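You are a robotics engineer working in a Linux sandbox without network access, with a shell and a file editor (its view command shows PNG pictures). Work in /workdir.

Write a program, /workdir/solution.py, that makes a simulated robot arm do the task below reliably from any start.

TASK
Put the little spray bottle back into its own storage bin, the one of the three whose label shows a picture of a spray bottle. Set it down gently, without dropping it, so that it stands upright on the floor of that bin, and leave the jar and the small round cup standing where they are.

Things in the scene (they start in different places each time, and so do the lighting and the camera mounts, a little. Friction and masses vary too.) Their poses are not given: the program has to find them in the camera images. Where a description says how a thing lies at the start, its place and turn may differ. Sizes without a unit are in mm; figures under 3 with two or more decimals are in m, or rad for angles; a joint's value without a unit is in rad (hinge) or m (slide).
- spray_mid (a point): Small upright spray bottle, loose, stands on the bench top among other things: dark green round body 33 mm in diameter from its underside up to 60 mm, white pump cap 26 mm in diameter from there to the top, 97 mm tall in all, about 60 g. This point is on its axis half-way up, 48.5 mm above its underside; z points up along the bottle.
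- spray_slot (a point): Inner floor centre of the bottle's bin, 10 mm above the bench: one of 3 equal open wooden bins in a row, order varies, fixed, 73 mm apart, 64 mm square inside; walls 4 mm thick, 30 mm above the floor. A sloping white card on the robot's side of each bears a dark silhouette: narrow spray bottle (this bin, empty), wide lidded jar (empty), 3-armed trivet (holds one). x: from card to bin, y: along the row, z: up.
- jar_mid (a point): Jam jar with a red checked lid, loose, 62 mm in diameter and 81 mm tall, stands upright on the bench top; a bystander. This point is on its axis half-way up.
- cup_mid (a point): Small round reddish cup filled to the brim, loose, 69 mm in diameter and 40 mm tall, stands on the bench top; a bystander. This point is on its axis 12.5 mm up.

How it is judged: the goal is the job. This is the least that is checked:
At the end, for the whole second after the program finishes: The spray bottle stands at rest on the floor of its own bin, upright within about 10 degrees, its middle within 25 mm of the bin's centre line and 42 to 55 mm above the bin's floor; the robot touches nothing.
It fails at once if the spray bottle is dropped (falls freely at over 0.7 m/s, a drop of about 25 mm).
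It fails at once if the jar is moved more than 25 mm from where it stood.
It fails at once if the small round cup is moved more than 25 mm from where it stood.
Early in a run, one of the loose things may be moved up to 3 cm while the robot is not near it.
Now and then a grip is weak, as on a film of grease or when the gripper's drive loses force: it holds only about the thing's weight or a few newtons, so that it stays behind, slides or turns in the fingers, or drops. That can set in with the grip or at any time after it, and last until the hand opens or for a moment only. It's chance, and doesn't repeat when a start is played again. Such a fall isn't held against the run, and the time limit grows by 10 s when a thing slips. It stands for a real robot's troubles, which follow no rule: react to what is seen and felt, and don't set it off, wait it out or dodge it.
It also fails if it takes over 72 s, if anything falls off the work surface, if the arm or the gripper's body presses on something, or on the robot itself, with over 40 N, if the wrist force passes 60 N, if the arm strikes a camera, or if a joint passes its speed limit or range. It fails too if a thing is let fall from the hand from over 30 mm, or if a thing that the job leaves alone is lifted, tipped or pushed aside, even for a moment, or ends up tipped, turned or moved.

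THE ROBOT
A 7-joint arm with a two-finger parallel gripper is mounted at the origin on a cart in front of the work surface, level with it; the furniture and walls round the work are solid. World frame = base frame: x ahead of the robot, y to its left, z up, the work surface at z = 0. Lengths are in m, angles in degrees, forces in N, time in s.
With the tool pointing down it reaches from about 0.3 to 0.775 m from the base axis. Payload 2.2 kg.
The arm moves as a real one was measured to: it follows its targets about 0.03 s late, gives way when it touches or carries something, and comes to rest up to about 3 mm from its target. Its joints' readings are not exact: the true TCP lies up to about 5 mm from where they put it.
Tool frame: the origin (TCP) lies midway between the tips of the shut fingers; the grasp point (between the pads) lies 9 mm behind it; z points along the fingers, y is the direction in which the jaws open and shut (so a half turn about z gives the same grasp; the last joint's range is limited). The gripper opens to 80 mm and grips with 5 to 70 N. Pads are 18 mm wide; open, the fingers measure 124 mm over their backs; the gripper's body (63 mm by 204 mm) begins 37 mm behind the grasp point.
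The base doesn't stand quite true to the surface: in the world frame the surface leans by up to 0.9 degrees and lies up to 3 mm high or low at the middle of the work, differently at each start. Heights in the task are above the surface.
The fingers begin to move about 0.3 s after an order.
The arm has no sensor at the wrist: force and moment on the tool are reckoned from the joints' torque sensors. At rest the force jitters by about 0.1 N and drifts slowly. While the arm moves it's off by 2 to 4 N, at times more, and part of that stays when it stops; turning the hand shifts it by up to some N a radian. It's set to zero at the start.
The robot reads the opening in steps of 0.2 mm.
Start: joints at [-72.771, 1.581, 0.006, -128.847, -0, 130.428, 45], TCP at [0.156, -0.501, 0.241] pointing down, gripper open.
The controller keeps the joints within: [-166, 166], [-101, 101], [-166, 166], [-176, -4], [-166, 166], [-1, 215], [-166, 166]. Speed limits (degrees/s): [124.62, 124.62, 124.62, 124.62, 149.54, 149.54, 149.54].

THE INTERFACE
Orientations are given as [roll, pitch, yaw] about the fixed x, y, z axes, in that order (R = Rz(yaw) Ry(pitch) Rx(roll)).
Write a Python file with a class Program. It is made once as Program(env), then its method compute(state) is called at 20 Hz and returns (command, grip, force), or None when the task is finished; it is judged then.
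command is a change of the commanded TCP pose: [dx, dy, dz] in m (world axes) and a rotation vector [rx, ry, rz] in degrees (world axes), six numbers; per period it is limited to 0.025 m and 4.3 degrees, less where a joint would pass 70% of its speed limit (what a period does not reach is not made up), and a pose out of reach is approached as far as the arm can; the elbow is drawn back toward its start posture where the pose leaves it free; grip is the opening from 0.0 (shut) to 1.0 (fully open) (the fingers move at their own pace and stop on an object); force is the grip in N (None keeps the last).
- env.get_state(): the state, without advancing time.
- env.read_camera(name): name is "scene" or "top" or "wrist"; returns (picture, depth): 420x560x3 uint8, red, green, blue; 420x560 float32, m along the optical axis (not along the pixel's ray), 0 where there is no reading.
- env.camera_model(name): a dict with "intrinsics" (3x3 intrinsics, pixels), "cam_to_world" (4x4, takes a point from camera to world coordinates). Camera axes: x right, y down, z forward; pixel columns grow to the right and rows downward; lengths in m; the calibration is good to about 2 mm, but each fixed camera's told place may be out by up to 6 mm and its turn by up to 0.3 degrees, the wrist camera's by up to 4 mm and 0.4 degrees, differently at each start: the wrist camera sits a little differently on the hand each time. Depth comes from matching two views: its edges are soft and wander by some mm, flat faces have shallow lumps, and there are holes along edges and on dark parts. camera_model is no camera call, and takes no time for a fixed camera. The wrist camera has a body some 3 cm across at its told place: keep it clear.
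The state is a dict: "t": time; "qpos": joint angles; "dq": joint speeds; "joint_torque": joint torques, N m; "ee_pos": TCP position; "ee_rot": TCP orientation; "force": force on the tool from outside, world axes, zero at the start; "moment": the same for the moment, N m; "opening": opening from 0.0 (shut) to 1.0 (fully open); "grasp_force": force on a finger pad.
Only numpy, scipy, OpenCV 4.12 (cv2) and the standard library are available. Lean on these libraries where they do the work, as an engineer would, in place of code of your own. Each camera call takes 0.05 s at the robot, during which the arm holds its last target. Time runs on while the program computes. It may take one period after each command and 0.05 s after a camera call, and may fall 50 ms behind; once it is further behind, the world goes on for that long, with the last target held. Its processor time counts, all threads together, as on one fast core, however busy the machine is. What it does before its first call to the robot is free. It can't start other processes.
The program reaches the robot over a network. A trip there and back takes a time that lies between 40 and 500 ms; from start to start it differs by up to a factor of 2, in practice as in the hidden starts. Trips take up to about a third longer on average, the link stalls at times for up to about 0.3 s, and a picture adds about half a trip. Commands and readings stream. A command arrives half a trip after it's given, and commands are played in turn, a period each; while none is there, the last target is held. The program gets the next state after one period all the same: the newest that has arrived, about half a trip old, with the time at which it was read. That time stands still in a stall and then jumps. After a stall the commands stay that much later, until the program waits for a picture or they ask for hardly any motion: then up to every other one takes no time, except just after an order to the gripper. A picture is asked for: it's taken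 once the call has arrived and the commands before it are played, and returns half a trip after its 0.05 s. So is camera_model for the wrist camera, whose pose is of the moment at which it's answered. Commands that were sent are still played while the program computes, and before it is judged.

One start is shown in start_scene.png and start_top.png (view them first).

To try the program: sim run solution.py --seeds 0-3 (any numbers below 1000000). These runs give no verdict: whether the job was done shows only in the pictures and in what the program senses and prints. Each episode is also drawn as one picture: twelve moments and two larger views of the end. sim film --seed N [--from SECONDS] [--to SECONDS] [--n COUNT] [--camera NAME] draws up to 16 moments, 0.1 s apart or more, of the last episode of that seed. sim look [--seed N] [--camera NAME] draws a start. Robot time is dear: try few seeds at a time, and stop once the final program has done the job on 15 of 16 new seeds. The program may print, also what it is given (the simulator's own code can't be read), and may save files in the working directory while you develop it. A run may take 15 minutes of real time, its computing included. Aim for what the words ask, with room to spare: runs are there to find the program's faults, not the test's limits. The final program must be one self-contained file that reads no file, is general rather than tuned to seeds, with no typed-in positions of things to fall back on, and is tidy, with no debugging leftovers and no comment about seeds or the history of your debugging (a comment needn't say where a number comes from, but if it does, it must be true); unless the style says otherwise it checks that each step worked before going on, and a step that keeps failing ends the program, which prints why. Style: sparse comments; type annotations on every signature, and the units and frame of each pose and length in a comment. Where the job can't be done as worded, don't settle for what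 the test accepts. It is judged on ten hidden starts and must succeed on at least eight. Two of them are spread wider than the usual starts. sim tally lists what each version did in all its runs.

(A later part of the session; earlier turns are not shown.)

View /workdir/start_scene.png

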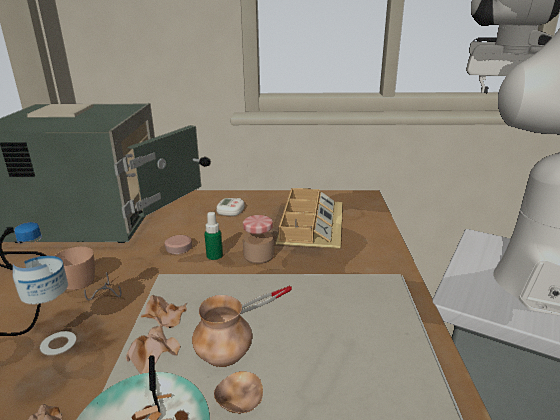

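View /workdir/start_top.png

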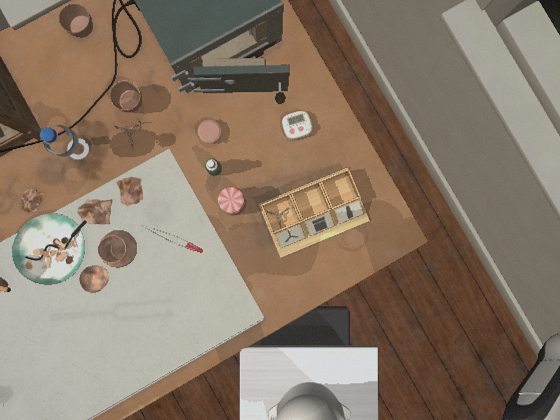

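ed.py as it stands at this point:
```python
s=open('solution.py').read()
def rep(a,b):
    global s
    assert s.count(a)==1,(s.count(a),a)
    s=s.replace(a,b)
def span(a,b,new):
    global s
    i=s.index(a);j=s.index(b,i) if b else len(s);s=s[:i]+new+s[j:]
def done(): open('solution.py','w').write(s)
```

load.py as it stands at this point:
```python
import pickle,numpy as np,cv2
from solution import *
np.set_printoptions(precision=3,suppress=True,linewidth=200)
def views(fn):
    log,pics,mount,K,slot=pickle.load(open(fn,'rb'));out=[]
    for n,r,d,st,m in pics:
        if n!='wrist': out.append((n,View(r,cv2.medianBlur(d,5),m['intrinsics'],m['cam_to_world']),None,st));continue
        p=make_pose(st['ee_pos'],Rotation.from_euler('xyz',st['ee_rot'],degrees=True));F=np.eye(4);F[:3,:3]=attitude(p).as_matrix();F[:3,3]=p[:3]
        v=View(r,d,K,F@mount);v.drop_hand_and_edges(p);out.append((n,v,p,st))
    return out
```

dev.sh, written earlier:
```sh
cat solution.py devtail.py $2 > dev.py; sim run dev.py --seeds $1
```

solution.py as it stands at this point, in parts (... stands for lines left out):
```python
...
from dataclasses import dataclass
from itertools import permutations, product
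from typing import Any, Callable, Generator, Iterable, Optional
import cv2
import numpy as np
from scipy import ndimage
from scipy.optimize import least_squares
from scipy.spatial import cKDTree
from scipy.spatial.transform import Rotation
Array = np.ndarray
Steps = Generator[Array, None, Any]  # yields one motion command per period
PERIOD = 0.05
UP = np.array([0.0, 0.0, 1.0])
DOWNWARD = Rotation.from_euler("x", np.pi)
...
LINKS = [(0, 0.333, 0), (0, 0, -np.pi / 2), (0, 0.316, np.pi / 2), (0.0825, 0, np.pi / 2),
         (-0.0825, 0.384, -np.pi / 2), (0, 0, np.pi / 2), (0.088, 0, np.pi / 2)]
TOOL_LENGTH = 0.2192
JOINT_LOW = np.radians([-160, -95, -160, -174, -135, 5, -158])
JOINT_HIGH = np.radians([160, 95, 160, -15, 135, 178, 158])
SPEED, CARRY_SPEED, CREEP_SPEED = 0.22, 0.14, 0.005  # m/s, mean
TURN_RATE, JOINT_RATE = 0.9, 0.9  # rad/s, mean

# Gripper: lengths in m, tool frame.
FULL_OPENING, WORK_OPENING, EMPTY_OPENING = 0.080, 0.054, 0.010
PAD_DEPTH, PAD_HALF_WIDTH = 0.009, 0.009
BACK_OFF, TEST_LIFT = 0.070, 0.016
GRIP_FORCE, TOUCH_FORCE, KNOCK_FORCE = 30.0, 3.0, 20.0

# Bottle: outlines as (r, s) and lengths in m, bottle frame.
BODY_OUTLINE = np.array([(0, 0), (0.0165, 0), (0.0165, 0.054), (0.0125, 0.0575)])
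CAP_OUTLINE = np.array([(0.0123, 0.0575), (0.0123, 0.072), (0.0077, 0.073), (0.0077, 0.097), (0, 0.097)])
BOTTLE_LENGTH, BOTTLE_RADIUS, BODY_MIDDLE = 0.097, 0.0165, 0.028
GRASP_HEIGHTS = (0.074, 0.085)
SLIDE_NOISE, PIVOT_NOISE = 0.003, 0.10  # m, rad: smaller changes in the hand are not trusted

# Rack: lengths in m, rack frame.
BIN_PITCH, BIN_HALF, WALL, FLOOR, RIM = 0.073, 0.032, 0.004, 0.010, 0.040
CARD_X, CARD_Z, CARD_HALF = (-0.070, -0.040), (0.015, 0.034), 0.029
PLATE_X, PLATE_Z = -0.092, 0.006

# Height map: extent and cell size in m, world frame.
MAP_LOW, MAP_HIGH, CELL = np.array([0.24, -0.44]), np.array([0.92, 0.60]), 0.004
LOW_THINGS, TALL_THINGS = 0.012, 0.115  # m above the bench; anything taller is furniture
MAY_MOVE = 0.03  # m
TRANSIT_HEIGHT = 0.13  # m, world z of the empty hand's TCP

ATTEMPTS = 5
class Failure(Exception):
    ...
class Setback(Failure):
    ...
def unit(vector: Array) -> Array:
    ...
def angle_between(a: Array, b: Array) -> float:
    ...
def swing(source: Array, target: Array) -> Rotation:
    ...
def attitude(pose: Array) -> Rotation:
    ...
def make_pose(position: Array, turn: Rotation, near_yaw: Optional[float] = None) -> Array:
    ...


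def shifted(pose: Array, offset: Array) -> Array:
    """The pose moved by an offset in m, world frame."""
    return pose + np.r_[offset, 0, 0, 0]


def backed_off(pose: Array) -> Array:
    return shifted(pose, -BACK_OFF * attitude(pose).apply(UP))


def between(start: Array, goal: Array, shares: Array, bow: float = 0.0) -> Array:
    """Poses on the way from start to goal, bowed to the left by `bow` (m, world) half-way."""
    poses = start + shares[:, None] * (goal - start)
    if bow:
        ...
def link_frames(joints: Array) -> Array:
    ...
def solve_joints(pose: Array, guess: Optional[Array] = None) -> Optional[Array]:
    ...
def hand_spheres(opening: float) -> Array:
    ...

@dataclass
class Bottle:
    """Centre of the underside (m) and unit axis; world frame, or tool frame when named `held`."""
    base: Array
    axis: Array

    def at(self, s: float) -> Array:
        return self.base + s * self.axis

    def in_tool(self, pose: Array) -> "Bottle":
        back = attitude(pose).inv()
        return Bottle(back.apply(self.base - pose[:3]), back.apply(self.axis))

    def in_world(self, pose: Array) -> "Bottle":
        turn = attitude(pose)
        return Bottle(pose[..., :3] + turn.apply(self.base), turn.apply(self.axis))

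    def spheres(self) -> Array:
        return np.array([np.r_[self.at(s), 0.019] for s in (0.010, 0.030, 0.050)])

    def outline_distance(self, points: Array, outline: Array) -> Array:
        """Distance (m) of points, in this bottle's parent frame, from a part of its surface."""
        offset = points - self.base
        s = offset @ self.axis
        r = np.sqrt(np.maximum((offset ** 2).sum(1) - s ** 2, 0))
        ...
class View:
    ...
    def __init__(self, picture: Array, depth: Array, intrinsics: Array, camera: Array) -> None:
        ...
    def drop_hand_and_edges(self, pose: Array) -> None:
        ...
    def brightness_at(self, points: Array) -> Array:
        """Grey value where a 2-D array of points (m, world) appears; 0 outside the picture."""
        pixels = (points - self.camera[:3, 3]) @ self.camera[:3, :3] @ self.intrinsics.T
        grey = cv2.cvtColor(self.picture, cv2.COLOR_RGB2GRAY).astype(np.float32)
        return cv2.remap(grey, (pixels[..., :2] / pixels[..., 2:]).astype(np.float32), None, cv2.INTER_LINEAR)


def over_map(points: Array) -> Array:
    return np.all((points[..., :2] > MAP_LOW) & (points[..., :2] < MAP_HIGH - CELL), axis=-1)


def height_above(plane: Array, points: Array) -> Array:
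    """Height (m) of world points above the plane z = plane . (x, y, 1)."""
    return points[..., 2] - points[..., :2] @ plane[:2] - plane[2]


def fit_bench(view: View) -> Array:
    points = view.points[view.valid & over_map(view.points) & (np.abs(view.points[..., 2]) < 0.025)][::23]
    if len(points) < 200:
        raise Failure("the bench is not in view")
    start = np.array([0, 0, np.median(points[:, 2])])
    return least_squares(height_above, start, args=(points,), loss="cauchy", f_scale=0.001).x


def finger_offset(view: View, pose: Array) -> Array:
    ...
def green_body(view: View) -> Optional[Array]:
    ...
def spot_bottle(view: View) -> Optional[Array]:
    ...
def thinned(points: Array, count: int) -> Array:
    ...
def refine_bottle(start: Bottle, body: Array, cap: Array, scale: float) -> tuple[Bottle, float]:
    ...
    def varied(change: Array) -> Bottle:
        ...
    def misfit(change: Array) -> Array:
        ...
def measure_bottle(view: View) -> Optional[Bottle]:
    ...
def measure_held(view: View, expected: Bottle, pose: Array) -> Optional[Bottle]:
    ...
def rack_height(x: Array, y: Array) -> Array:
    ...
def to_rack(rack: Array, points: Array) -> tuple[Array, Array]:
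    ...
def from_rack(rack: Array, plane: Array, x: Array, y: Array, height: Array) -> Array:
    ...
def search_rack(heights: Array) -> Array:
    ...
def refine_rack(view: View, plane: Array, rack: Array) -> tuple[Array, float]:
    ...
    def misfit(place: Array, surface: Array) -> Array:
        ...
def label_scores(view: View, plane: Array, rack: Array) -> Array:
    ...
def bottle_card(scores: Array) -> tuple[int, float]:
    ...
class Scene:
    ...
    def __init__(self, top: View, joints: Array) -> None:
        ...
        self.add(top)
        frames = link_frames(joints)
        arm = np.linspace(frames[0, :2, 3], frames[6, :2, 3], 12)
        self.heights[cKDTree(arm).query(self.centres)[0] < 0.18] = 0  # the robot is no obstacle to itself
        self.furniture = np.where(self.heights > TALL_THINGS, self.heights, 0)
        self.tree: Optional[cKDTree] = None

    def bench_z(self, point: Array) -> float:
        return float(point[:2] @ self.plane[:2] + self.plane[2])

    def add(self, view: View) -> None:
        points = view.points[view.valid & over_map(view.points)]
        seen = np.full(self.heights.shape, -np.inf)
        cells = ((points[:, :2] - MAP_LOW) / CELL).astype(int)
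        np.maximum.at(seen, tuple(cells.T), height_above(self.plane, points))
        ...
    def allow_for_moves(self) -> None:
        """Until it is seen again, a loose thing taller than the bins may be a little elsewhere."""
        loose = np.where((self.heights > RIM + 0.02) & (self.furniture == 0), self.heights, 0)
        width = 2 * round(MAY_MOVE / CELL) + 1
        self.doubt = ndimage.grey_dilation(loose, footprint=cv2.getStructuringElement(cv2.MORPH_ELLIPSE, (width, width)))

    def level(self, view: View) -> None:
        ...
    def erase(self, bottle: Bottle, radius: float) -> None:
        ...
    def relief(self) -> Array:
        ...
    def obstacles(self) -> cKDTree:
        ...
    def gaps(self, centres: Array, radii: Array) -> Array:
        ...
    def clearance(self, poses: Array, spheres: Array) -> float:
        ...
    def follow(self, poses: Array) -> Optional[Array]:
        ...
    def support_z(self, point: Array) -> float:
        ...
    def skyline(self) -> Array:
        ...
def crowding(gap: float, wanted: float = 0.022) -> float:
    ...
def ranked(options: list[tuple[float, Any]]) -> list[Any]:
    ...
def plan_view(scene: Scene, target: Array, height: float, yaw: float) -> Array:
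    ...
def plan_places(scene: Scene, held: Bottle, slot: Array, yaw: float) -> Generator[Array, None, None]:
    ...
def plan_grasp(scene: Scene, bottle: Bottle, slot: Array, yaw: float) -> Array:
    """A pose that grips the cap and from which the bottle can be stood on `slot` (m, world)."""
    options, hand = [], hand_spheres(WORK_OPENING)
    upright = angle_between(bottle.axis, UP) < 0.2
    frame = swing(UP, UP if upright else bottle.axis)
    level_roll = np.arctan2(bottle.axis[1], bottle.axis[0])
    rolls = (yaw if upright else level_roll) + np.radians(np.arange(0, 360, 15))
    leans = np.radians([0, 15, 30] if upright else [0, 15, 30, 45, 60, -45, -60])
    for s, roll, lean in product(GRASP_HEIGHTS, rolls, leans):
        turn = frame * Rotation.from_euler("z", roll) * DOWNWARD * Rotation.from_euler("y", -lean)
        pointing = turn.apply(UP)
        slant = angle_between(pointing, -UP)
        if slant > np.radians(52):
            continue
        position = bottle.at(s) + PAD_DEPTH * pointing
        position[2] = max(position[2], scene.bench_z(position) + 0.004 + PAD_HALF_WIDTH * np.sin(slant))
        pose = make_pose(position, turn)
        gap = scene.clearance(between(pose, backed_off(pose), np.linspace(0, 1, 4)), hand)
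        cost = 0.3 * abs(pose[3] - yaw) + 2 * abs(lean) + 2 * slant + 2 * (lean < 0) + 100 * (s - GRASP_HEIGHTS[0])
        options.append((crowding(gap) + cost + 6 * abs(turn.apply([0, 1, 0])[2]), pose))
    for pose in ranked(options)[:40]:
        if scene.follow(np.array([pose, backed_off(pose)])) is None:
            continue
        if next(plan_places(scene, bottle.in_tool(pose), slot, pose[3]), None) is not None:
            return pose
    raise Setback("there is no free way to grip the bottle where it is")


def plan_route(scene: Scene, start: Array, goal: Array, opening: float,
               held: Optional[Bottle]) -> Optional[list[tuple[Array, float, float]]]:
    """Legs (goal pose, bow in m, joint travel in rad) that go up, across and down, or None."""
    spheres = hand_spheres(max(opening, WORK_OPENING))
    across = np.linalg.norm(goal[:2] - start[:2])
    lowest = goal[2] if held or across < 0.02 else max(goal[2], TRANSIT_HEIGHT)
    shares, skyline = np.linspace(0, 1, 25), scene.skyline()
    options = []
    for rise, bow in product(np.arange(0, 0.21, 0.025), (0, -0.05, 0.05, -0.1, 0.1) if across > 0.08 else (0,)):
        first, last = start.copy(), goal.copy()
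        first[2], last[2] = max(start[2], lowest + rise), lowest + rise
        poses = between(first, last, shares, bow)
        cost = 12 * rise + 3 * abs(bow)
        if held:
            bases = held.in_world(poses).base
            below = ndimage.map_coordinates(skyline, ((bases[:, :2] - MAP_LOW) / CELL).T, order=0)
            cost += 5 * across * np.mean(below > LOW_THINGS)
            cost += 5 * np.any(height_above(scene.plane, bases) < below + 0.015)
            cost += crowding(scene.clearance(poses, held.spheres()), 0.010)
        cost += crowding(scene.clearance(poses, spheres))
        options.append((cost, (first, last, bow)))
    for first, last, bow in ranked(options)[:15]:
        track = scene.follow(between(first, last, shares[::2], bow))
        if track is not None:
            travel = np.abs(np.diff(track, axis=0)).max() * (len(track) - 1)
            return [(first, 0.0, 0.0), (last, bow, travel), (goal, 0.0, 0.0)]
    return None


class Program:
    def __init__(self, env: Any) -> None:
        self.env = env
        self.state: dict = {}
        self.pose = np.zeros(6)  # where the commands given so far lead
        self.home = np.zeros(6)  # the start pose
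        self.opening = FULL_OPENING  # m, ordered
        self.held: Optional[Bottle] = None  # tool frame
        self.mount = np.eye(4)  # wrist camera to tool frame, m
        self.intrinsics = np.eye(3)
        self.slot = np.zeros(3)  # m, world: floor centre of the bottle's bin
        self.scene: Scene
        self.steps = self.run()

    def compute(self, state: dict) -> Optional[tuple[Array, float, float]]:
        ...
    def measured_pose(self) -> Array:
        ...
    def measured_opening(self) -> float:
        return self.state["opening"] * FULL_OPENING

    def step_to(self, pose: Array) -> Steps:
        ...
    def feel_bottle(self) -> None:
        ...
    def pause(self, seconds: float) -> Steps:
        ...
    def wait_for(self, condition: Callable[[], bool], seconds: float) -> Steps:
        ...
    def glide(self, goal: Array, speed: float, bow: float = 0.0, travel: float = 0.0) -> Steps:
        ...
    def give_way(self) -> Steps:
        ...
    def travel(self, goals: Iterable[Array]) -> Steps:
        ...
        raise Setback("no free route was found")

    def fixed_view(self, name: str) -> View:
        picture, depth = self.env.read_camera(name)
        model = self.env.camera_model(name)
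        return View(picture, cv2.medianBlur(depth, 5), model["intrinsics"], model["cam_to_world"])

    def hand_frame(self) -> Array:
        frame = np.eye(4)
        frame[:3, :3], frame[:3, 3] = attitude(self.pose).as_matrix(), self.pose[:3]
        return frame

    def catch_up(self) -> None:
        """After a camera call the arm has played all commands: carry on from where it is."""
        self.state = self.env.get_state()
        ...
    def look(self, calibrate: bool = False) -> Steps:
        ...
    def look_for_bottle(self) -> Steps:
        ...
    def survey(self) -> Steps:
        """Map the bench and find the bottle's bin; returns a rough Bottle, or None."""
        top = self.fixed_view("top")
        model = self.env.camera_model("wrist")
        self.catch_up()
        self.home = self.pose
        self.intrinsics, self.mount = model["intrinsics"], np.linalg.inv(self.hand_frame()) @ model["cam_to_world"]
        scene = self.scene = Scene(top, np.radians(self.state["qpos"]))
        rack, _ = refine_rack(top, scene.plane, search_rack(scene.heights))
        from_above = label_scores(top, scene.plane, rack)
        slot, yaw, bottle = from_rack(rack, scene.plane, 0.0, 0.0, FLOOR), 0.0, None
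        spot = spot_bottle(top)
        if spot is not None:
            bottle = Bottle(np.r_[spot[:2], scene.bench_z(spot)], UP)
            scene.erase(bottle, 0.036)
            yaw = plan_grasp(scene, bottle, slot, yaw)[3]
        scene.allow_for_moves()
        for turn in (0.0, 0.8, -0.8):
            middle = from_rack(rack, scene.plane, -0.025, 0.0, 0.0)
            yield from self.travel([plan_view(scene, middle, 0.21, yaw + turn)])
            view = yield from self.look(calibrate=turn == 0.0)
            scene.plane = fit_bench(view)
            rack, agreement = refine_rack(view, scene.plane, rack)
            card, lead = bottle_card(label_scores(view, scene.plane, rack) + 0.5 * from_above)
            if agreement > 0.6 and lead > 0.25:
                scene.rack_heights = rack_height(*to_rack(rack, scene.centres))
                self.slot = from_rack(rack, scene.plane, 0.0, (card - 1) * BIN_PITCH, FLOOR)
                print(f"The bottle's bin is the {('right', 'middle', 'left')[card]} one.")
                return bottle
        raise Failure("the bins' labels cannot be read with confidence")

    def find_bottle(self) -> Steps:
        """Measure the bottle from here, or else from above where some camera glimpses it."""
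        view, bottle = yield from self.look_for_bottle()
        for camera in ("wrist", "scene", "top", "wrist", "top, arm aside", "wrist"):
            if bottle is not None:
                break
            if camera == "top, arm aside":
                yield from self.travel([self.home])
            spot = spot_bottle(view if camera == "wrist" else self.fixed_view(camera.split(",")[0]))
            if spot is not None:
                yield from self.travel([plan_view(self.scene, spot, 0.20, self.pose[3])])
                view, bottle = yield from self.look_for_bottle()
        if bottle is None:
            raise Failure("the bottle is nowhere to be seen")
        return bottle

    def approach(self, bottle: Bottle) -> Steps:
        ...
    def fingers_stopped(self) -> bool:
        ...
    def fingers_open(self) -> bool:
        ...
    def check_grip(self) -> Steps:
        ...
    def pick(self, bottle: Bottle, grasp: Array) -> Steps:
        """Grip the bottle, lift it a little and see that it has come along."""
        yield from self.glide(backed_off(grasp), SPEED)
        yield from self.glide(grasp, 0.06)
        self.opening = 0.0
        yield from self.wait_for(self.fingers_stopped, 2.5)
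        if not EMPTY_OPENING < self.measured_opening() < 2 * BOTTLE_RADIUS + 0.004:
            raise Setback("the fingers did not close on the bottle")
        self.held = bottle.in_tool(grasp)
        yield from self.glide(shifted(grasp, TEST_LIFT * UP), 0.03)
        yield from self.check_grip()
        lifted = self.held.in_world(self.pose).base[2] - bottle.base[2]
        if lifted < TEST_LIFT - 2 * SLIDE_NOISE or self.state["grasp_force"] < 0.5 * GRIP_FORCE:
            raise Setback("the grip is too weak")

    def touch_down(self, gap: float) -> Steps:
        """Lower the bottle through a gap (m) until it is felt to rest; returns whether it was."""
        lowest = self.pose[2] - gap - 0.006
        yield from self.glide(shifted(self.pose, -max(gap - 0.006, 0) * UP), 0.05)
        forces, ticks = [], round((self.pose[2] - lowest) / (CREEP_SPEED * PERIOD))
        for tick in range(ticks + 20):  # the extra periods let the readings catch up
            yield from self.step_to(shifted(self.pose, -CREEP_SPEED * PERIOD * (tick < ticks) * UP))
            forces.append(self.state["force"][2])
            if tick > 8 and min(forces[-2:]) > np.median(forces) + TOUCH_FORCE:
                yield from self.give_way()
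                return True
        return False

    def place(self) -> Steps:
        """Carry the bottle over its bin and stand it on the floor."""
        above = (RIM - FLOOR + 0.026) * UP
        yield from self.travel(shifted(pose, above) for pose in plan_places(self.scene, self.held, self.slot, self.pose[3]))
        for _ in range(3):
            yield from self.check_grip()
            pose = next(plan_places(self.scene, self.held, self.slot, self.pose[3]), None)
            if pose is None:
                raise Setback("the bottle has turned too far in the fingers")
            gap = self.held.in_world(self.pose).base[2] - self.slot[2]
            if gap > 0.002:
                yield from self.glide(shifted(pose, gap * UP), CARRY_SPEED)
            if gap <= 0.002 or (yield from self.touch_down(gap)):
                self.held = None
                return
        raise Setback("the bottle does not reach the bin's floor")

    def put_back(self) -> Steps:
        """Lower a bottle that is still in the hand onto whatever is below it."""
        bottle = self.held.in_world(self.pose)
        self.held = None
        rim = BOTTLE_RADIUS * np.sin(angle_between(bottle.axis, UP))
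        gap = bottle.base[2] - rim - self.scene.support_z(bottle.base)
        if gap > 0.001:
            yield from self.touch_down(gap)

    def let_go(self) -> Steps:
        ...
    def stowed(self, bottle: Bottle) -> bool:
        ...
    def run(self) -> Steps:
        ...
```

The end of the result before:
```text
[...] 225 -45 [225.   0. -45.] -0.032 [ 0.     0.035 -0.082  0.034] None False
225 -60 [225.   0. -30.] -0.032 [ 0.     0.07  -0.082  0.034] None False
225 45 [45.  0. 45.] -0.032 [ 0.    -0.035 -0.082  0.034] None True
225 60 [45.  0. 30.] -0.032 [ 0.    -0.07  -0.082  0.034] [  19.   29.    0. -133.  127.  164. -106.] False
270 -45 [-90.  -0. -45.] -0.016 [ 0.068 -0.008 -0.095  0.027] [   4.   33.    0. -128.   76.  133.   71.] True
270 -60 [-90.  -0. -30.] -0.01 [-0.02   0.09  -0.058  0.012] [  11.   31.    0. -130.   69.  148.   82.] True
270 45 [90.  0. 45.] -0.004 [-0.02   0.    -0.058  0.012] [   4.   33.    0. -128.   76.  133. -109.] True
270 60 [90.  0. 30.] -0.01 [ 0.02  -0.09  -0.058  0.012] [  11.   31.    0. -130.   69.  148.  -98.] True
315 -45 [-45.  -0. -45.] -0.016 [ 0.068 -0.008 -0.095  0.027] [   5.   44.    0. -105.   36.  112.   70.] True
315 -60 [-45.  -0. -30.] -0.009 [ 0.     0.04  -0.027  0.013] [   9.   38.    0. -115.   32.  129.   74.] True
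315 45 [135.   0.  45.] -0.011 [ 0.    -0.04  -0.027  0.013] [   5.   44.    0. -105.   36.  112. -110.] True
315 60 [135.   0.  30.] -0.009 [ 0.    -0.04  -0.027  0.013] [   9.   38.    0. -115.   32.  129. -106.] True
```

```bash
cd /workdir; python3 - <<'E'
from ed import *
rep("[0, 15, 30, 45, 60, -45, -60]","[0, 15, 30, 45, 60, 70, -45, -60, -75, -88]")
done()
E
export OMP_NUM_THREADS=1; for k in 0 1 2; do python3 mc.py lie $k > mc_$k.txt 2>&1 & done; wait; cat mc_0.txt; tail -qn1 mc_1.txt mc_2.txt
```

```text
lie nogrip [0.626 0.088 0.018] [-0.602 -0.798  0.   ] 0.2 0
lie nogrip [0.587 0.079 0.018] [ 0.048 -0.999  0.   ] 0.1 0
lie nogrip [0.637 0.187 0.019] [-0.097 -0.995  0.   ] 0.1 0
lie nogrip [0.63  0.1   0.019] [0.594 0.804 0.   ] 0.2 0
lie nogrip [0.58  0.171 0.02 ] [0.995 0.1   0.   ] 0.2 0
lie nogrip [0.51  0.199 0.02 ] [ 0.543 -0.84   0.   ] 0.3 0
lie nogrip [0.542 0.168 0.012] [ 0.415 -0.91   0.   ] 0.1 0
lie ok [0.472 0.091 0.013] [ 0.989 -0.148  0.   ] 2.3 [0.7 8.8]
lie nogrip [0.517 0.185 0.013] [ 0.729 -0.684  0.   ] 0.1 0
lie nogrip [0.52  0.112 0.012] [ 0.853 -0.522  0.   ] 0.1 0
lie nogrip [0.584 0.032 0.012] [-0.414  0.91   0.   ] 0.1 0
lie ok [0.482 0.128 0.008] [0.855 0.519 0.   ] 1.3 [4.3 7.5]
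lie nogrip [0.354 0.185 0.01 ] [-0.98  -0.201  0.   ] 0.1 0
lie nogrip [0.519 0.201 0.009] [-0.845 -0.536  0.   ] 0.1 0
lie ok [0.416 0.18  0.01 ] [0.345 0.939 0.   ] 0.9 [6.4 7.2]
lie noroute1 [0.494 0.154 0.008] [0.556 0.831 0.   ] 0.7 0
lie nogrip [0.498 0.165 0.008] [0.891 0.455 0.   ] 0.1 0
lie nogrip [0.55  0.184 0.008] [-0.985 -0.174  0.   ] 0.1 0
lie nogrip [0.532 0.213 0.014] [ 0.187 -0.982  0.   ] 0.1 0
lie nogrip [0.574 0.226 0.014] [-0.766 -0.643  0.   ] 0.1 0
lie nogrip [0.502 0.24  0.014] [ 0.282 -0.959  0.   ] 0.1 0
lie nogrip [0.511 0.162 0.014] [0.619 0.786 0.   ] 0.1 0
lie nogrip [0.55  0.067 0.015] [-0.79   0.613  0.   ] 0.1 0
lie nogrip [0.479 0.074 0.016] [-0.136  0.991  0.   ] 0.1 0
lie noroute2 [0.414 0.153 0.017] [ 0.141 -0.99   0.   ] 2.2 0
lie ok [0.395 0.122 0.017] [ 0.999 -0.052  0.   ] 1.8 [0.3 9.5]
lie nogrip [0.459 0.137 0.016] [ 0.853 -0.522  0.   ] 0.1 0
lie noroute2 [0.513 0.178 0.016] [-0.087 -0.996  0.   ] 4.5 0
lie nogrip [0.339 0.203 0.011] [ 0.63  -0.777  0.   ] 0.1 0
lie nogrip [0.383 0.102 0.01 ] [0.959 0.283 0.   ] 0.1 0
lie nogrip [0.548 0.111 0.009] [-0.954  0.301  0.   ] 0.1 0
lie nogrip [0.527 0.026 0.009] [-0.718  0.696  0.   ] 0.1 0
lie nogrip [0.449 0.087 0.009] [ 0.393 -0.92   0.   ] 0.1 0
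lie nogrip [0.571 0.116 0.013] [0.997 0.082 0.   ] 0.1 0
lie nogrip [0.502 0.071 0.013] [0.904 0.428 0.   ] 0.1 0
lie nogrip [0.567 0.02  0.013] [0.086 0.996 0.   ] 0.1 0
lie ok [ 0.433 -0.141  0.013] [0.994 0.11  0.   ] 1.5 [4.5 7.7]
lie nogrip [0.484 0.11  0.013] [ 0.997 -0.073  0.   ] 0.2 0
lie ok [0.534 0.125 0.013] [ 0.696 -0.718  0.   ] 5.3 [ 1.3 11.6]
lie nogrip [0.514 0.069 0.013] [ 0.211 -0.978  0.   ] 0.1 0
lie nogrip [0.54  0.203 0.017] [-0.655 -0.756  0.   ] 0.1 0
lie nogrip [0.56  0.164 0.017] [ 0.719 -0.695  0.   ] 0.1 0
lie {'nogrip': 33, 'ok': 28, 'noroute1': 1, 'noroute2': 2}
lie {'noroute2': 4, 'ok': 37, 'nogrip': 22, 'noroute1': 1}
lie {'ok': 36, 'nogrip': 27, 'noroute2': 1}
```

```bash
cd /workdir; python3 - <<'E'
from ed import *
span('        for camera in ("wrist", "scene"',"            if spot is not None:",'''        for tried, camera in enumerate(("wrist", "scene", "top", "wrist", "top", "wrist")):
            if bottle is not None:
                break
            if tried == 4:  # the arm may be hiding it
                yield from self.travel([self.home])
            spot = spot_bottle(view if camera == "wrist" else self.fixed_view(camera))  # m, world
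''')
rep('''            raise Setback("the fingers did not close on the bottle")
''','''            raise Setback("the fingers did not close on the bottle")
        if self.state["grasp_force"] < WEAK_FORCE:
            raise Setback("the fingers grip too weakly")
''')
rep('''self.state["grasp_force"] < 0.5 * GRIP_FORCE:
            raise Setback("the grip is too weak")''','''self.state["grasp_force"] < WEAK_FORCE:
            raise Setback("the bottle is not held firmly")''')
rep("GRIP_FORCE, TOUCH_FORCE, KNOCK_FORCE = 30.0, 3.0, 20.0","\nGRIP_FORCE, WEAK_FORCE, TOUCH_FORCE, KNOCK_FORCE = 30.0, 15.0, 3.0, 20.0  # N")
rep("lifted = self.held.in_world(self.pose).base[2] - bottle.base[2]","lifted = self.held.in_world(self.pose).base[2] - bottle.base[2]  # m, world z")
rep('''        above = (RIM - FLOOR + 0.026) * UP
        yield from self.travel(shifted(pose, above) for pose in plan_places(self.scene, self.held, self.slot, self.pose[3]))
''','''        above = (RIM - FLOOR + 0.026) * UP  # m, world
        places = plan_places(self.scene, self.held, self.slot, self.pose[3])
        yield from self.travel(shifted(pose, above) for pose in places)
''')
rep("gap = self.held.in_world(self.pose).base[2] - self.slot[2]","gap = self.held.in_world(self.pose).base[2] - self.slot[2]  # m, world z")
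rep("gap = bottle.base[2] - rim - self.scene.support_z(bottle.base)","gap = bottle.base[2] - rim - self.scene.support_z(bottle.base)  # m, world z")
rep("lowest = self.pose[2] - gap - 0.006","lowest = self.pose[2] - gap - 0.006  # m, world z")
rep("lowest = goal[2] if held or across < 0.02 else max(goal[2], TRANSIT_HEIGHT)","lowest = goal[2] if held or across < 0.02 else max(goal[2], TRANSIT_HEIGHT)  # m, world z")
rep('''        self.doubt = ndimage.grey_dilation(loose, footprint=cv2.getStructuringElement(cv2.MORPH_ELLIPSE, (width, width)))''','''        self.doubt = cv2.dilate(loose, cv2.getStructuringElement(cv2.MORPH_ELLIPSE, (width, width)))''')
rep("def backed_off(pose: Array) -> Array:\n",'def backed_off(pose: Array) -> Array:\n    """The pose drawn back along the fingers."""\n')
rep("    def at(self, s: float) -> Array:\n",'    def at(self, s: float) -> Array:\n        """The point `s` (m) up the axis."""\n')
rep("    def spheres(self) -> Array:\n",'    def spheres(self) -> Array:\n        """Rows of (x, y, z, radius) in m that cover the body."""\n')
rep("def over_map(points: Array) -> Array:\n",'def over_map(points: Array) -> Array:\n    """Which points (m, world) lie over the height map."""\n')
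rep("def fit_bench(view: View) -> Array:\n",'def fit_bench(view: View) -> Array:\n    """The bench\'s plane (m, world), as height_above takes it."""\n')
rep("    def bench_z(self, point: Array) -> float:\n",'    def bench_z(self, point: Array) -> float:\n        """World z (m) of the bench under a point (m, world)."""\n')
rep("    def hand_frame(self) -> Array:\n",'    def hand_frame(self) -> Array:\n        """Tool-to-world matrix (m)."""\n')
rep("return self.state[\"opening\"] * FULL_OPENING","return self.state[\"opening\"] * FULL_OPENING  # m")
rep("self.pose = np.zeros(6)  # where the commands given so far lead","self.pose = np.zeros(6)  # m, rad, world: where the commands given so far lead")
rep("self.home = np.zeros(6)  # the start pose","self.home = np.zeros(6)  # m, rad, world: the start pose")
rep("middle = from_rack(rack, scene.plane, -0.025, 0.0, 0.0)","middle = from_rack(rack, scene.plane, -0.025, 0.0, 0.0)  # m, world")
rep("position = bottle.at(s) + PAD_DEPTH * pointing","position = bottle.at(s) + PAD_DEPTH * pointing  # m, world")
rep("        for turn in (0.0, 0.8, -0.8):","        for turn in (0.0, 0.8, -0.8):  # rad; another heading moves the hand's shadow")
rep("    leans = np.radians(","    # A lean is the angle from the bottle's axis to the fingers'; positive puts the camera nearer its base.\n    leans = np.radians(")
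done()
E
awk 'length>120{print FILENAME": "FNR}' solution.py; sed -n '/^class Program/,$p' solution.py; python3 - <<'E'
import ast
for n in ast.walk(ast.parse(open('/workdir/solution.py').read())):
    if isinstance(n,ast.Lambda) or isinstance(n,ast.FunctionDef) and (n.returns is None or any(a.annotation is None and a.arg!='self' for a in n.args.args)): print('unannotated',n.lineno)
E
cat > an5.py <<'E'
from load import *
import glob
f=sorted(glob.glob('data/r_*'))[5];V=views(f);top=V[0][1];sc=Scene(top,np.radians(V[0][3]['qpos']));sc.heights[sc.heights<.115]=0;sc.tree=None;sc.allow_for_moves()
for bx,sl in product([(.31,.05),(.33,.2),(.70,.2),(.72,-.05)],[(.32,0),(.36,-.1),(.68,-.05)]):
    b=Bottle(np.r_[bx,0],unit(np.array([.02,.02,1])));slot=np.r_[sl,.01]
    try:
        g=plan_grasp(sc,b,slot,0.);h=b.in_tool(g);p=next(plan_places(sc,h,slot,g[3]))
        print(bx,sl,np.degrees(g[3:]).round(),np.degrees(p[3:]).round(),plan_route(sc,np.r_[slot[:2],.21,g[3],0,0],backed_off(g),.054,None) is not None,plan_route(sc,shifted(g,.016*UP),shifted(p,.056*UP),0,h) is not None)
    except Setback as e: print(bx,sl,e)
E
python3 an5.py
```

```text
class Program:
    def __init__(self, env: Any) -> None:
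        self.env = env
        self.state: dict = {}
        self.pose = np.zeros(6)  # m, rad, world: where the commands given so far lead
        self.home = np.zeros(6)  # m, rad, world: the start pose
        self.opening = FULL_OPENING  # m, ordered
        self.held: Optional[Bottle] = None  # tool frame
        self.mount = np.eye(4)  # wrist camera to tool frame, m
        self.intrinsics = np.eye(3)
        self.slot = np.zeros(3)  # m, world: floor centre of the bottle's bin
        self.scene: Scene
        self.steps = self.run()

    def compute(self, state: dict) -> Optional[tuple[Array, float, float]]:
        self.state = state
        try:
            command = next(self.steps, None)
        except Failure as failure:
            print(f"Stopped: {failure}.")
            return None
        return None if command is None else (command, self.opening / FULL_OPENING, GRIP_FORCE)

    def measured_pose(self) -> Array:
        turn = Rotation.from_euler("xyz", self.state["ee_rot"], degrees=True)
        return make_pose(np.array(self.state["ee_pos"]), turn, self.pose[3])

    def measured_opening(self) -> float:
        return self.state["opening"] * FULL_OPENING  # m

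    def step_to(self, pose: Array) -> Steps:
        turn = attitude(pose) * attitude(self.pose).inv()
        command = np.r_[pose[:3] - self.pose[:3], turn.as_rotvec(degrees=True)]
        self.pose = pose
        yield command
        self.feel_bottle()

    def feel_bottle(self) -> None:
        if self.held and self.measured_opening() < EMPTY_OPENING:
            self.held = None
            raise Setback("the bottle slid out of the fingers")

    def pause(self, seconds: float) -> Steps:
        for _ in range(round(seconds / PERIOD)):
            yield from self.step_to(self.pose)

    def wait_for(self, condition: Callable[[], bool], seconds: float) -> Steps:
        for _ in range(round(seconds / PERIOD)):
            if condition():
                return True
            yield from self.step_to(self.pose)
        return False

    def glide(self, goal: Array, speed: float, bow: float = 0.0, travel: float = 0.0) -> Steps:
        """Move smoothly to a pose at a mean speed in m/s; for bow and travel see plan_route."""
        length = np.hypot(np.linalg.norm(goal[:3] - self.pose[:3]), 2.3 * bow)
        turn = np.linalg.norm(goal[3:] - self.pose[3:])
        if length < 0.0005 and turn < 0.003:
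            return
        seconds = max(length / speed, turn / TURN_RATE, travel / JOINT_RATE, 3.5 * np.sqrt(length), 0.2)
        phase = np.linspace(0, np.pi, int(seconds / PERIOD) + 2)[1:]
        force = np.array(self.state["force"])
        for pose in between(self.pose, goal, (1 - np.cos(phase)) / 2, bow):
            yield from self.step_to(pose)
            if np.linalg.norm(self.state["force"] - force) > KNOCK_FORCE:
                yield from self.give_way()
                raise Setback("the hand met something")

    def give_way(self) -> Steps:
        """Take the target back to where the hand was last read to be."""
        for pose in between(self.pose, self.measured_pose(), np.linspace(0, 1, 7)[1:]):
            yield from self.step_to(pose)

    def travel(self, goals: Iterable[Array]) -> Steps:
        """Go to the first of some poses to which there is a free route."""
        for goal in goals:
            route = plan_route(self.scene, self.pose, goal, self.opening, self.held)
            if route is not None:
                for pose, bow, travel in route:
                    yield from self.glide(pose, CARRY_SPEED if self.held else SPEED, bow, travel)
                return
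        raise Setback("no free route was found")

    def fixed_view(self, name: str) -> View:
        picture, depth = self.env.read_camera(name)
        model = self.env.camera_model(name)
        return View(picture, cv2.medianBlur(depth, 5), model["intrinsics"], model["cam_to_world"])

    def hand_frame(self) -> Array:
        """Tool-to-world matrix (m)."""
        frame = np.eye(4)
        frame[:3, :3], frame[:3, 3] = attitude(self.pose).as_matrix(), self.pose[:3]
        return frame

    def catch_up(self) -> None:
        """After a camera call the arm has played all commands: carry on from where it is."""
        self.state = self.env.get_state()
        self.pose = self.measured_pose()

    def look(self, calibrate: bool = False) -> Steps:
        yield from self.pause(0.3)
        picture, depth = self.env.read_camera("wrist")
        target = self.pose
        self.catch_up()
        self.feel_bottle()
        if np.linalg.norm(self.pose[:3] - target[:3]) > 0.015:
            raise Setback("the arm did not reach its target")
        if calibrate:
            raw = View(picture, depth, self.intrinsics, self.hand_frame() @ self.mount)
            self.mount[:3, 3] -= finger_offset(raw, self.pose)
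        view = View(picture, depth, self.intrinsics, self.hand_frame() @ self.mount)
        view.drop_hand_and_edges(self.pose)
        return view

    def look_for_bottle(self) -> Steps:
        """Update the map; returns the view, and the Bottle if enough of it is seen."""
        view = yield from self.look()
        self.scene.level(view)
        self.scene.add(view)
        bottle = measure_bottle(view)
        if bottle is not None:
            self.scene.erase(bottle, 0.025)
        return view, bottle

    def survey(self) -> Steps:
        """Map the bench and find the bottle's bin; returns a rough Bottle, or None."""
        top = self.fixed_view("top")
        model = self.env.camera_model("wrist")
        self.catch_up()
        self.home = self.pose
        self.intrinsics, self.mount = model["intrinsics"], np.linalg.inv(self.hand_frame()) @ model["cam_to_world"]
        scene = self.scene = Scene(top, np.radians(self.state["qpos"]))
        rack, _ = refine_rack(top, scene.plane, search_rack(scene.heights))
        from_above = label_scores(top, scene.plane, rack)
        slot, yaw, bottle = from_rack(rack, scene.plane, 0.0, 0.0, FLOOR), 0.0, None
        spot = spot_bottle(top)
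        if spot is not None:
            bottle = Bottle(np.r_[spot[:2], scene.bench_z(spot)], UP)
            scene.erase(bottle, 0.036)
            yaw = plan_grasp(scene, bottle, slot, yaw)[3]
        scene.allow_for_moves()
        for turn in (0.0, 0.8, -0.8):  # rad; another heading moves the hand's shadow
            middle = from_rack(rack, scene.plane, -0.025, 0.0, 0.0)  # m, world
            yield from self.travel([plan_view(scene, middle, 0.21, yaw + turn)])
            view = yield from self.look(calibrate=turn == 0.0)
            scene.plane = fit_bench(view)
            rack, agreement = refine_rack(view, scene.plane, rack)
            card, lead = bottle_card(label_scores(view, scene.plane, rack) + 0.5 * from_above)
            if agreement > 0.6 and lead > 0.25:
                scene.rack_heights = rack_height(*to_rack(rack, scene.centres))
                self.slot = from_rack(rack, scene.plane, 0.0, (card - 1) * BIN_PITCH, FLOOR)
                print(f"The bottle's bin is the {('right', 'middle', 'left')[card]} one.")
                return bottle
        raise Failure("the bins' labels cannot be read with confidence")

    def find_bottle(self) -> Steps:
        """Measure the bottle from here, or else from above where some camera glimpses it."""
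        view, bottle = yield from self.look_for_bottle()
        for tried, camera in enumerate(("wrist", "scene", "top", "wrist", "top", "wrist")):
            if bottle is not None:
                break
            if tried == 4:  # the arm may be hiding it
                yield from self.travel([self.home])
            spot = spot_bottle(view if camera == "wrist" else self.fixed_view(camera))  # m, world
            if spot is not None:
                yield from self.travel([plan_view(self.scene, spot, 0.20, self.pose[3])])
                view, bottle = yield from self.look_for_bottle()
        if bottle is None:
            raise Failure("the bottle is nowhere to be seen")
        return bottle

    def approach(self, bottle: Bottle) -> Steps:
        """Hover before the bottle until a fresh look confirms the grasp; returns both."""
        grasp = plan_grasp(self.scene, bottle, self.slot, self.pose[3])
        for _ in range(4):
            yield from self.travel([backed_off(grasp)])
            bottle = yield from self.find_bottle()
            grasp = plan_grasp(self.scene, bottle, self.slot, self.pose[3])
            change = backed_off(grasp) - self.pose
            if np.linalg.norm(change[:3]) < 0.02 and np.linalg.norm(change[3:]) < 0.3:
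                return bottle, grasp
        raise Setback("the bottle does not keep still")

    def fingers_stopped(self) -> bool:
        return self.state["grasp_force"] > 0.7 * GRIP_FORCE or self.measured_opening() < EMPTY_OPENING

    def fingers_open(self) -> bool:
        return self.measured_opening() > WORK_OPENING - 0.004

    def check_grip(self) -> Steps:
        """Look whether the bottle has slid or turned in the hand, and if so where it is now."""
        view = yield from self.look()
        if self.held.axis[0] > 0.3:  # its body points away from the camera, behind the fingers
            return
        bottle = measure_held(view, self.held.in_world(self.pose), self.pose)
        if bottle is None or np.linalg.norm(bottle.at(BOTTLE_LENGTH - 0.01) - self.pose[:3]) > 0.045:
            raise Setback("the bottle is not to be seen in the hand")
        held = bottle.in_tool(self.pose)
        slide = (self.held.base - held.base) @ held.axis
        if slide > SLIDE_NOISE or angle_between(held.axis, self.held.axis) > PIVOT_NOISE:
            self.held = held

    def pick(self, bottle: Bottle, grasp: Array) -> Steps:
        """Grip the bottle, lift it a little and see that it has come along."""
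        yield from self.glide(backed_off(grasp), SPEED)
        yield from self.glide(grasp, 0.06)
        self.opening = 0.0
        yield from self.wait_for(self.fingers_stopped, 2.5)
        if not EMPTY_OPENING < self.measured_opening() < 2 * BOTTLE_RADIUS + 0.004:
            raise Setback("the fingers did not close on the bottle")
        if self.state["grasp_force"] < WEAK_FORCE:
            raise Setback("the fingers grip too weakly")
        self.held = bottle.in_tool(grasp)
        yield from self.glide(shifted(grasp, TEST_LIFT * UP), 0.03)
        yield from self.check_grip()
        lifted = self.held.in_world(self.pose).base[2] - bottle.base[2]  # m, world z
        if lifted < TEST_LIFT - 2 * SLIDE_NOISE or self.state["grasp_force"] < WEAK_FORCE:
            raise Setback("the bottle is not held firmly")

    def touch_down(self, gap: float) -> Steps:
        """Lower the bottle through a gap (m) until it is felt to rest; returns whether it was."""
        lowest = self.pose[2] - gap - 0.006  # m, world z
        yield from self.glide(shifted(self.pose, -max(gap - 0.006, 0) * UP), 0.05)
        forces, ticks = [], round((self.pose[2] - lowest) / (CREEP_SPEED * PERIOD))
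        for tick in range(ticks + 20):  # the extra periods let the readings catch up
            yield from self.step_to(shifted(self.pose, -CREEP_SPEED * PERIOD * (tick < ticks) * UP))
            forces.append(self.state["force"][2])
            if tick > 8 and min(forces[-2:]) > np.median(forces) + TOUCH_FORCE:
                yield from self.give_way()
                return True
        return False

    def place(self) -> Steps:
        """Carry the bottle over its bin and stand it on the floor."""
        above = (RIM - FLOOR + 0.026) * UP  # m, world
        places = plan_places(self.scene, self.held, self.slot, self.pose[3])
        yield from self.travel(shifted(pose, above) for pose in places)
        for _ in range(3):
            yield from self.check_grip()
            pose = next(plan_places(self.scene, self.held, self.slot, self.pose[3]), None)
            if pose is None:
                raise Setback("the bottle has turned too far in the fingers")
            gap = self.held.in_world(self.pose).base[2] - self.slot[2]  # m, world z
            if gap > 0.002:
                yield from self.glide(shifted(pose, gap * UP), CARRY_SPEED)
            if gap <= 0.002 or (yield from self.touch_down(gap)):
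                self.held = None
                return
        raise Setback("the bottle does not reach the bin's floor")

    def put_back(self) -> Steps:
        """Lower a bottle that is still in the hand onto whatever is below it."""
        bottle = self.held.in_world(self.pose)
        self.held = None
        rim = BOTTLE_RADIUS * np.sin(angle_between(bottle.axis, UP))
        gap = bottle.base[2] - rim - self.scene.support_z(bottle.base)  # m, world z
        if gap > 0.001:
            yield from self.touch_down(gap)

    def let_go(self) -> Steps:
        if self.held and self.measured_opening() > EMPTY_OPENING:
            yield from self.put_back()
        self.held, self.opening = None, WORK_OPENING
        if not (yield from self.wait_for(self.fingers_open, 3.0)):
            raise Failure("the fingers do not open")
        if self.pose[2] < 0.2:
            yield from self.glide(backed_off(self.pose), 0.08)

    def stowed(self, bottle: Bottle) -> bool:
        offset = bottle.base - self.slot  # m, world
        return angle_between(bottle.axis, UP) < 0.12 and np.hypot(*offset[:2]) < 0.02 and abs(offset[2]) < 0.007

    def run(self) -> Steps:
        bottle = yield from self.survey()
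        self.opening = WORK_OPENING
        if bottle is None:
            bottle = yield from self.find_bottle()
        for attempt in range(1, ATTEMPTS + 1):
            try:
                bottle, grasp = yield from self.approach(bottle)
                yield from self.pick(bottle, grasp)
                yield from self.place()
            except Setback as setback:
                print(f"Try {attempt}: {setback}.")
            yield from self.let_go()
            bottle = yield from self.find_bottle()
            if self.stowed(bottle):
                print("The bottle stands in its bin.")
                return
        raise Failure(f"the bottle is not in its bin after {ATTEMPTS} tries")
(0.31, 0.05) (0.32, 0) [ 0. -0.  0.] [0. 1. 1.] True True
(0.31, 0.05) (0.36, -0.1) [ 0. -0.  0.] [0. 1. 1.] True True
(0.31, 0.05) (0.68, -0.05) [ 0. -0.  0.] [30.  1.  1.] True True
(0.33, 0.2) (0.32, 0) [ 0. -0.  0.] [0. 1. 1.] True True
(0.33, 0.2) (0.36, -0.1) [ 0. -0.  0.] [0. 1. 1.] True True
(0.33, 0.2) (0.68, -0.05) [ 0. -0.  0.] [30.  1.  1.] True True
(0.7, 0.2) (0.32, 0) [180.  -0. -15.] [105.  -1. -16.] True False
(0.7, 0.2) (0.36, -0.1) [180.  -0. -15.] [ 90.  -1. -16.] True True
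(0.7, 0.2) (0.68, -0.05) [180.  -0. -15.] [105.  -1. -16.] True True
(0.72, -0.05) (0.32, 0) [45. -0.  0.] [45. -0.  2.] True True
(0.72, -0.05) (0.36, -0.1) [45. -0.  0.] [45. -0.  2.] True True
(0.72, -0.05) (0.68, -0.05) [45. -0.  0.] [45. -0.  2.] True True
```

```bash
cd /workdir; python3 - <<'E'
from ed import *
span("        for _ in range(3):\n            yield from self.check_grip()","    def put_back",'''        for _ in range(4):
            yield from self.check_grip()
            pose = next(plan_places(self.scene, self.held, self.slot, self.pose[3]), None)
            if pose is None:
                raise Setback("the bottle has turned too far in the fingers")
            gap = self.held.in_world(self.pose).base[2] - self.slot[2]  # m, world z
            if gap > 0.002:
                yield from self.glide(shifted(pose, gap * UP), CARRY_SPEED)
            if gap > LAST_LOOK + 0.010:
                yield from self.glide(shifted(pose, LAST_LOOK * UP), 0.04)
            elif gap <= 0.002 or (yield from self.touch_down(gap)):
                self.held = None
                return
        raise Setback("the bottle does not reach the bin's floor")

''')
rep("PLATE_X, PLATE_Z = -0.092, 0.006\n","PLATE_X, PLATE_Z = -0.092, 0.006\nLAST_LOOK = 0.020  # height of the bottle over the floor at the last check of the grip\n")
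rep("lowest = self.pose[2] - gap - 0.006  # m, world z\n        yield from self.glide(shifted(self.pose, -max(gap - 0.006, 0) * UP), 0.05)","lowest = self.pose[2] - gap - 0.006  # m, world z\n        yield from self.glide(shifted(self.pose, -max(gap - 0.005, 0) * UP), 0.03)")
done()
E
sh dev.sh 10 drop2.py > o.txt; sed 's/DIST=0.115/DIST=0.045/' drop2.py > drop3.py; sh dev.sh 12-13 drop3.py >> o.txt; cut -c1-190 o.txt | grep -v -e refine_rack -e finger_off -e bottle_card
```

```text
seed 10: ran (32.39 s, 5.33 s of it while the program computed)
  peaks (forces smoothed over 0.04 s; joint_speed as a share of its limit): {'wrist_N': 1.27, 'joint_speed': 0.26}
  printed:
      [0.9] plan_grasp 0.32s ([458.0, 159.0, 66.0, 0.0, -0.0, 0.0], 57)
      [0.9] plan_route 0.11s ([508.0, -59.0, 210.0, 0.0, -0.0, 0.0], 0)
    The bottle's bin is the middle one.
      [5.5] plan_grasp 0.27s ([458.0, 159.0, 66.0, -0.0, -0.0, 0.0], 59)
      [5.5] plan_route 0.34s ([458.0, 159.0, 136.0, -0.0, -0.0, 0.0], 0)
      [8.7] measure_bottle 0.40s ([466.0, 134.0, -1.9], [0.016, -0.014, 1.0])
      [8.7] plan_grasp 0.30s ([467.0, 133.0, 63.0, -0.0, -0.0, 0.0], 45)
      [8.7] plan_route 0.05s ([467.0, 133.0, 133.0, -0.0, -0.0, 0.0], 0)
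      [10.7] measure_bottle 0.67s ([465.9, 134.1, -1.9], [0.013, -0.02, 1.0])
      [10.7] plan_grasp 0.55s ([467.0, 133.0, 63.0, -0.0, -0.0, -0.0], 45)
      [15.1] measure_held 0.07s (([-0.3, -1.1, 63.5], [0.0, 0.027, -1.0]), 'exp', ([-0.9, -1.5, 65.0], [0.013, 0.02, -1.0]), 'open', 24.8, 30.0)
      [15.1] plan_route 0.80s ([515.0, -59.0, 127.0, -0.0, -1.0, 1.0], 0.1)
    INJECT 17.6167 [ 0.586  0.031  0.127 -0.002 -0.012  0.008]
    Try 1: the bottle slid out of the fingers.
      [22.0] measure_bottle 0.28s None
      [22.0] plan_route 0.27s ([631.0, -8.0, 200.0, -0.0, -0.0, 0.0], 0)
      [24.7] measure_bottle 0.29s ([593.3, -12.4, 12.3], [0.974, -0.225, -0.011])
    Try 2: there is no free way to grip the bottle where it is.
      [26.9] measure_bottle 0.26s ([593.9, -13.6, 12.2], [0.977, -0.212, -0.021])
    Try 3: there is no free way to grip the bottle where it is.
      [28.1] measure_bottle 0.30s ([593.8, -13.5, 12.2], [0.976, -0.216, -0.016])
    Try 4: there is no free way to grip the bottle where it is.
      [29.4] measure_bottle 0.30s ([593.5, -13.3, 11.9], [0.977, -0.214, -0.009])
    Try 5: there is no free way to grip the bottle where it is.
      [30.6] measure_bottle 0.28s ([593.6, -13.3, 12.0], [0.975, -0.223, -0.01])
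    Stopped: the bottle is not in its bin after 5 tries.
    data/r_1799218877853488408.pk slot [ 0.5149 -0.0593  0.006 ]
seed 10 drawn, picture: /workdir/pics/film_23_10.png
1 run
seed 12: ran (38.25 s, 3.99 s of it while the program computed)
  peaks (forces smoothed over 0.04 s; joint_speed as a share of its limit): {'wrist_N': 5.84, 'joint_speed': 0.53}
  printed:
      [0.6] plan_grasp 0.33s ([558.0, 84.0, 63.0, 0.0, -0.0, 0.0], 42)
      [0.6] plan_route 0.18s ([443.0, -65.0, 210.0, 0.0, -0.0, 0.0], 0)
    The bottle's bin is the right one.
      [5.0] plan_grasp 0.30s ([558.0, 84.0, 63.0, -0.0, -0.0, -0.0], 41)
      [5.0] plan_route 0.44s ([558.0, 84.0, 133.0, -0.0, -0.0, -0.0], 0)
      [8.1] measure_bottle 0.49s ([542.6, 84.8, 2.6], [-0.0, 0.02, 1.0])
      [8.1] plan_grasp 0.30s ([543.0, 86.0, 68.0, -0.0, -0.0, -0.0], 57)
      [12.5] measure_held 0.06s (([1.0, 0.7, 64.4], [-0.008, -0.008, -1.0]), 'exp', ([0.0, 1.5, 65.0], [-0.001, -0.02, -1.0]), 'open', 24.8, 30.0)
      [12.5] plan_route 0.67s ([462.0, -138.0, 134.0, -0.0, 1.0, -0.0], 0.05)
    INJECT 15.0833 [ 0.492 -0.115  0.134 -0.002  0.017 -0.001]
    Try 1: the bottle slid out of the fingers.
      [19.2] measure_bottle 0.55s ([466.1, -159.7, 27.5], [-0.509, 0.692, 0.513])
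      [19.2] plan_grasp 0.74s ([423.0, -101.0, 62.0, -54.0, 0.0, -1.0], 22)
      [19.2] plan_route 0.21s ([423.0, -102.0, 132.0, -54.0, 0.0, -1.0], 0)
      [21.7] measure_bottle 0.32s ([467.1, -159.7, 27.4], [-0.515, 0.69, 0.509])
      [21.7] plan_grasp 0.48s ([423.0, -101.0, 62.0, -53.0, 0.0, -1.0], 22)
      [25.8] measure_held 0.04s (([71.1, 0.5, 38.6], [-0.839, 0.002, -0.544]), 'exp', ([73.6, -0.0, 33.5], [-0.866, 0.0, -0.5]), 'open', 24.8, 30.0)
      [25.8] plan_route 0.12s ([457.0, -131.0, 150.0, -53.0, -0.0, -60.0], 0)
      [29.1] measure_held 0.04s (([71.1, 0.6, 38.2], [-0.84, -0.004, -0.542]), 'exp', ([73.6, 0.0, 33.5], [-0.866, -0.0, -0.5]), 'open', 24.8, 30.0)
      [31.1] measure_held 0.04s (([71.2, 0.7, 38.4], [-0.84, -0.006, -0.542]), 'exp', ([73.6, -0.0, 33.5], [-0.866, -0.0, -0.5]), 'open', 24.8, 30.0)
      [36.5] measure_bottle 0.36s ([457.3, -133.6, 13.4], [0.009, 0.01, 1.0])
    The bottle stands in its bin.
    data/r_1799218941614923587.pk slot [ 0.4621 -0.1377  0.0134]
seed 13: ran (34.31 s, 4.33 s of it while the program computed)
  peaks (forces smoothed over 0.04 s; joint_speed as a share of its limit): {'wrist_N': 1.52, 'joint_speed': 0.28}
  printed:
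      [0.9] plan_grasp 0.36s ([591.0, 216.0, 76.0, 0.0, -0.0, 0.0], 40)
      [0.9] plan_route 0.11s ([435.0, -22.0, 210.0, 0.0, -0.0, 0.0], 0)
    The bottle's bin is the right one.
      [5.3] plan_grasp 0.35s ([591.0, 216.0, 76.0, -0.0, -0.0, 0.0], 42)
      [5.3] plan_route 0.26s ([591.0, 216.0, 146.0, -0.0, -0.0, 0.0], 0)
      [8.8] measure_bottle 0.37s ([583.5, 183.0, 0.8], [0.007, -0.001, 1.0])
      [8.8] plan_grasp 0.32s ([584.0, 183.0, 66.0, -0.0, -0.0, -0.0], 38)
      [8.8] plan_route 0.05s ([584.0, 183.0, 136.0, -0.0, -0.0, -0.0], 0)
      [11.0] measure_bottle 0.48s ([583.2, 182.5, 0.2], [0.012, 0.005, 1.0])
      [11.0] plan_grasp 0.33s ([584.0, 183.0, 65.0, -0.0, -0.0, -0.0], 38)
      [15.5] measure_held 0.03s (([-1.4, 0.4, 82.8], [0.007, -0.007, -1.0]), 'exp', ([-0.9, 0.3, 65.0], [0.012, -0.005, -1.0]), 'open', 25.3, 1.7)
    Try 1: the bottle is not held firmly.
      [18.4] measure_bottle 0.34s ([583.6, 181.5, 0.2], [0.003, 0.009, 1.0])
      [18.4] plan_grasp 0.32s ([584.0, 182.0, 65.0, -0.0, -0.0, -0.0], 38)
      [18.4] plan_route 0.05s ([584.0, 182.0, 135.0, -0.0, -0.0, -0.0], 0)
      [20.3] measure_bottle 0.34s ([583.3, 182.1, 0.3], [0.008, 0.006, 1.0])
      [20.3] plan_grasp 0.32s ([584.0, 183.0, 65.0, -0.0, -0.0, -0.0], 38)
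      [25.0] measure_held 0.03s (([-0.4, -0.2, 64.8], [-0.0, 0.003, -1.0]), 'exp', ([-0.6, 0.5, 65.0], [0.008, -0.006, -1.0]), 'open', 25.0, 20.5)
      [25.0] plan_route 0.32s ([454.0, -92.0, 132.0, -0.0, 0.0, 0.0], 0.05)
    INJECT 27.8 [ 0.489 -0.065  0.132 -0.002  0.005  0.007]
    Try 2: the bottle slid out of the fingers.
      [32.4] measure_bottle 0.43s ([458.6, -87.5, 10.6], [0.016, -0.032, 0.999])
    The bottle stands in its bin.
    data/r_1799218940004090653.pk slot [ 0.454  -0.0923  0.0111]
seed 12 drawn, picture: /workdir/pics/film_25_12.png
seed 13 drawn, picture: /workdir/pics/film_25_13.png
2 run
```

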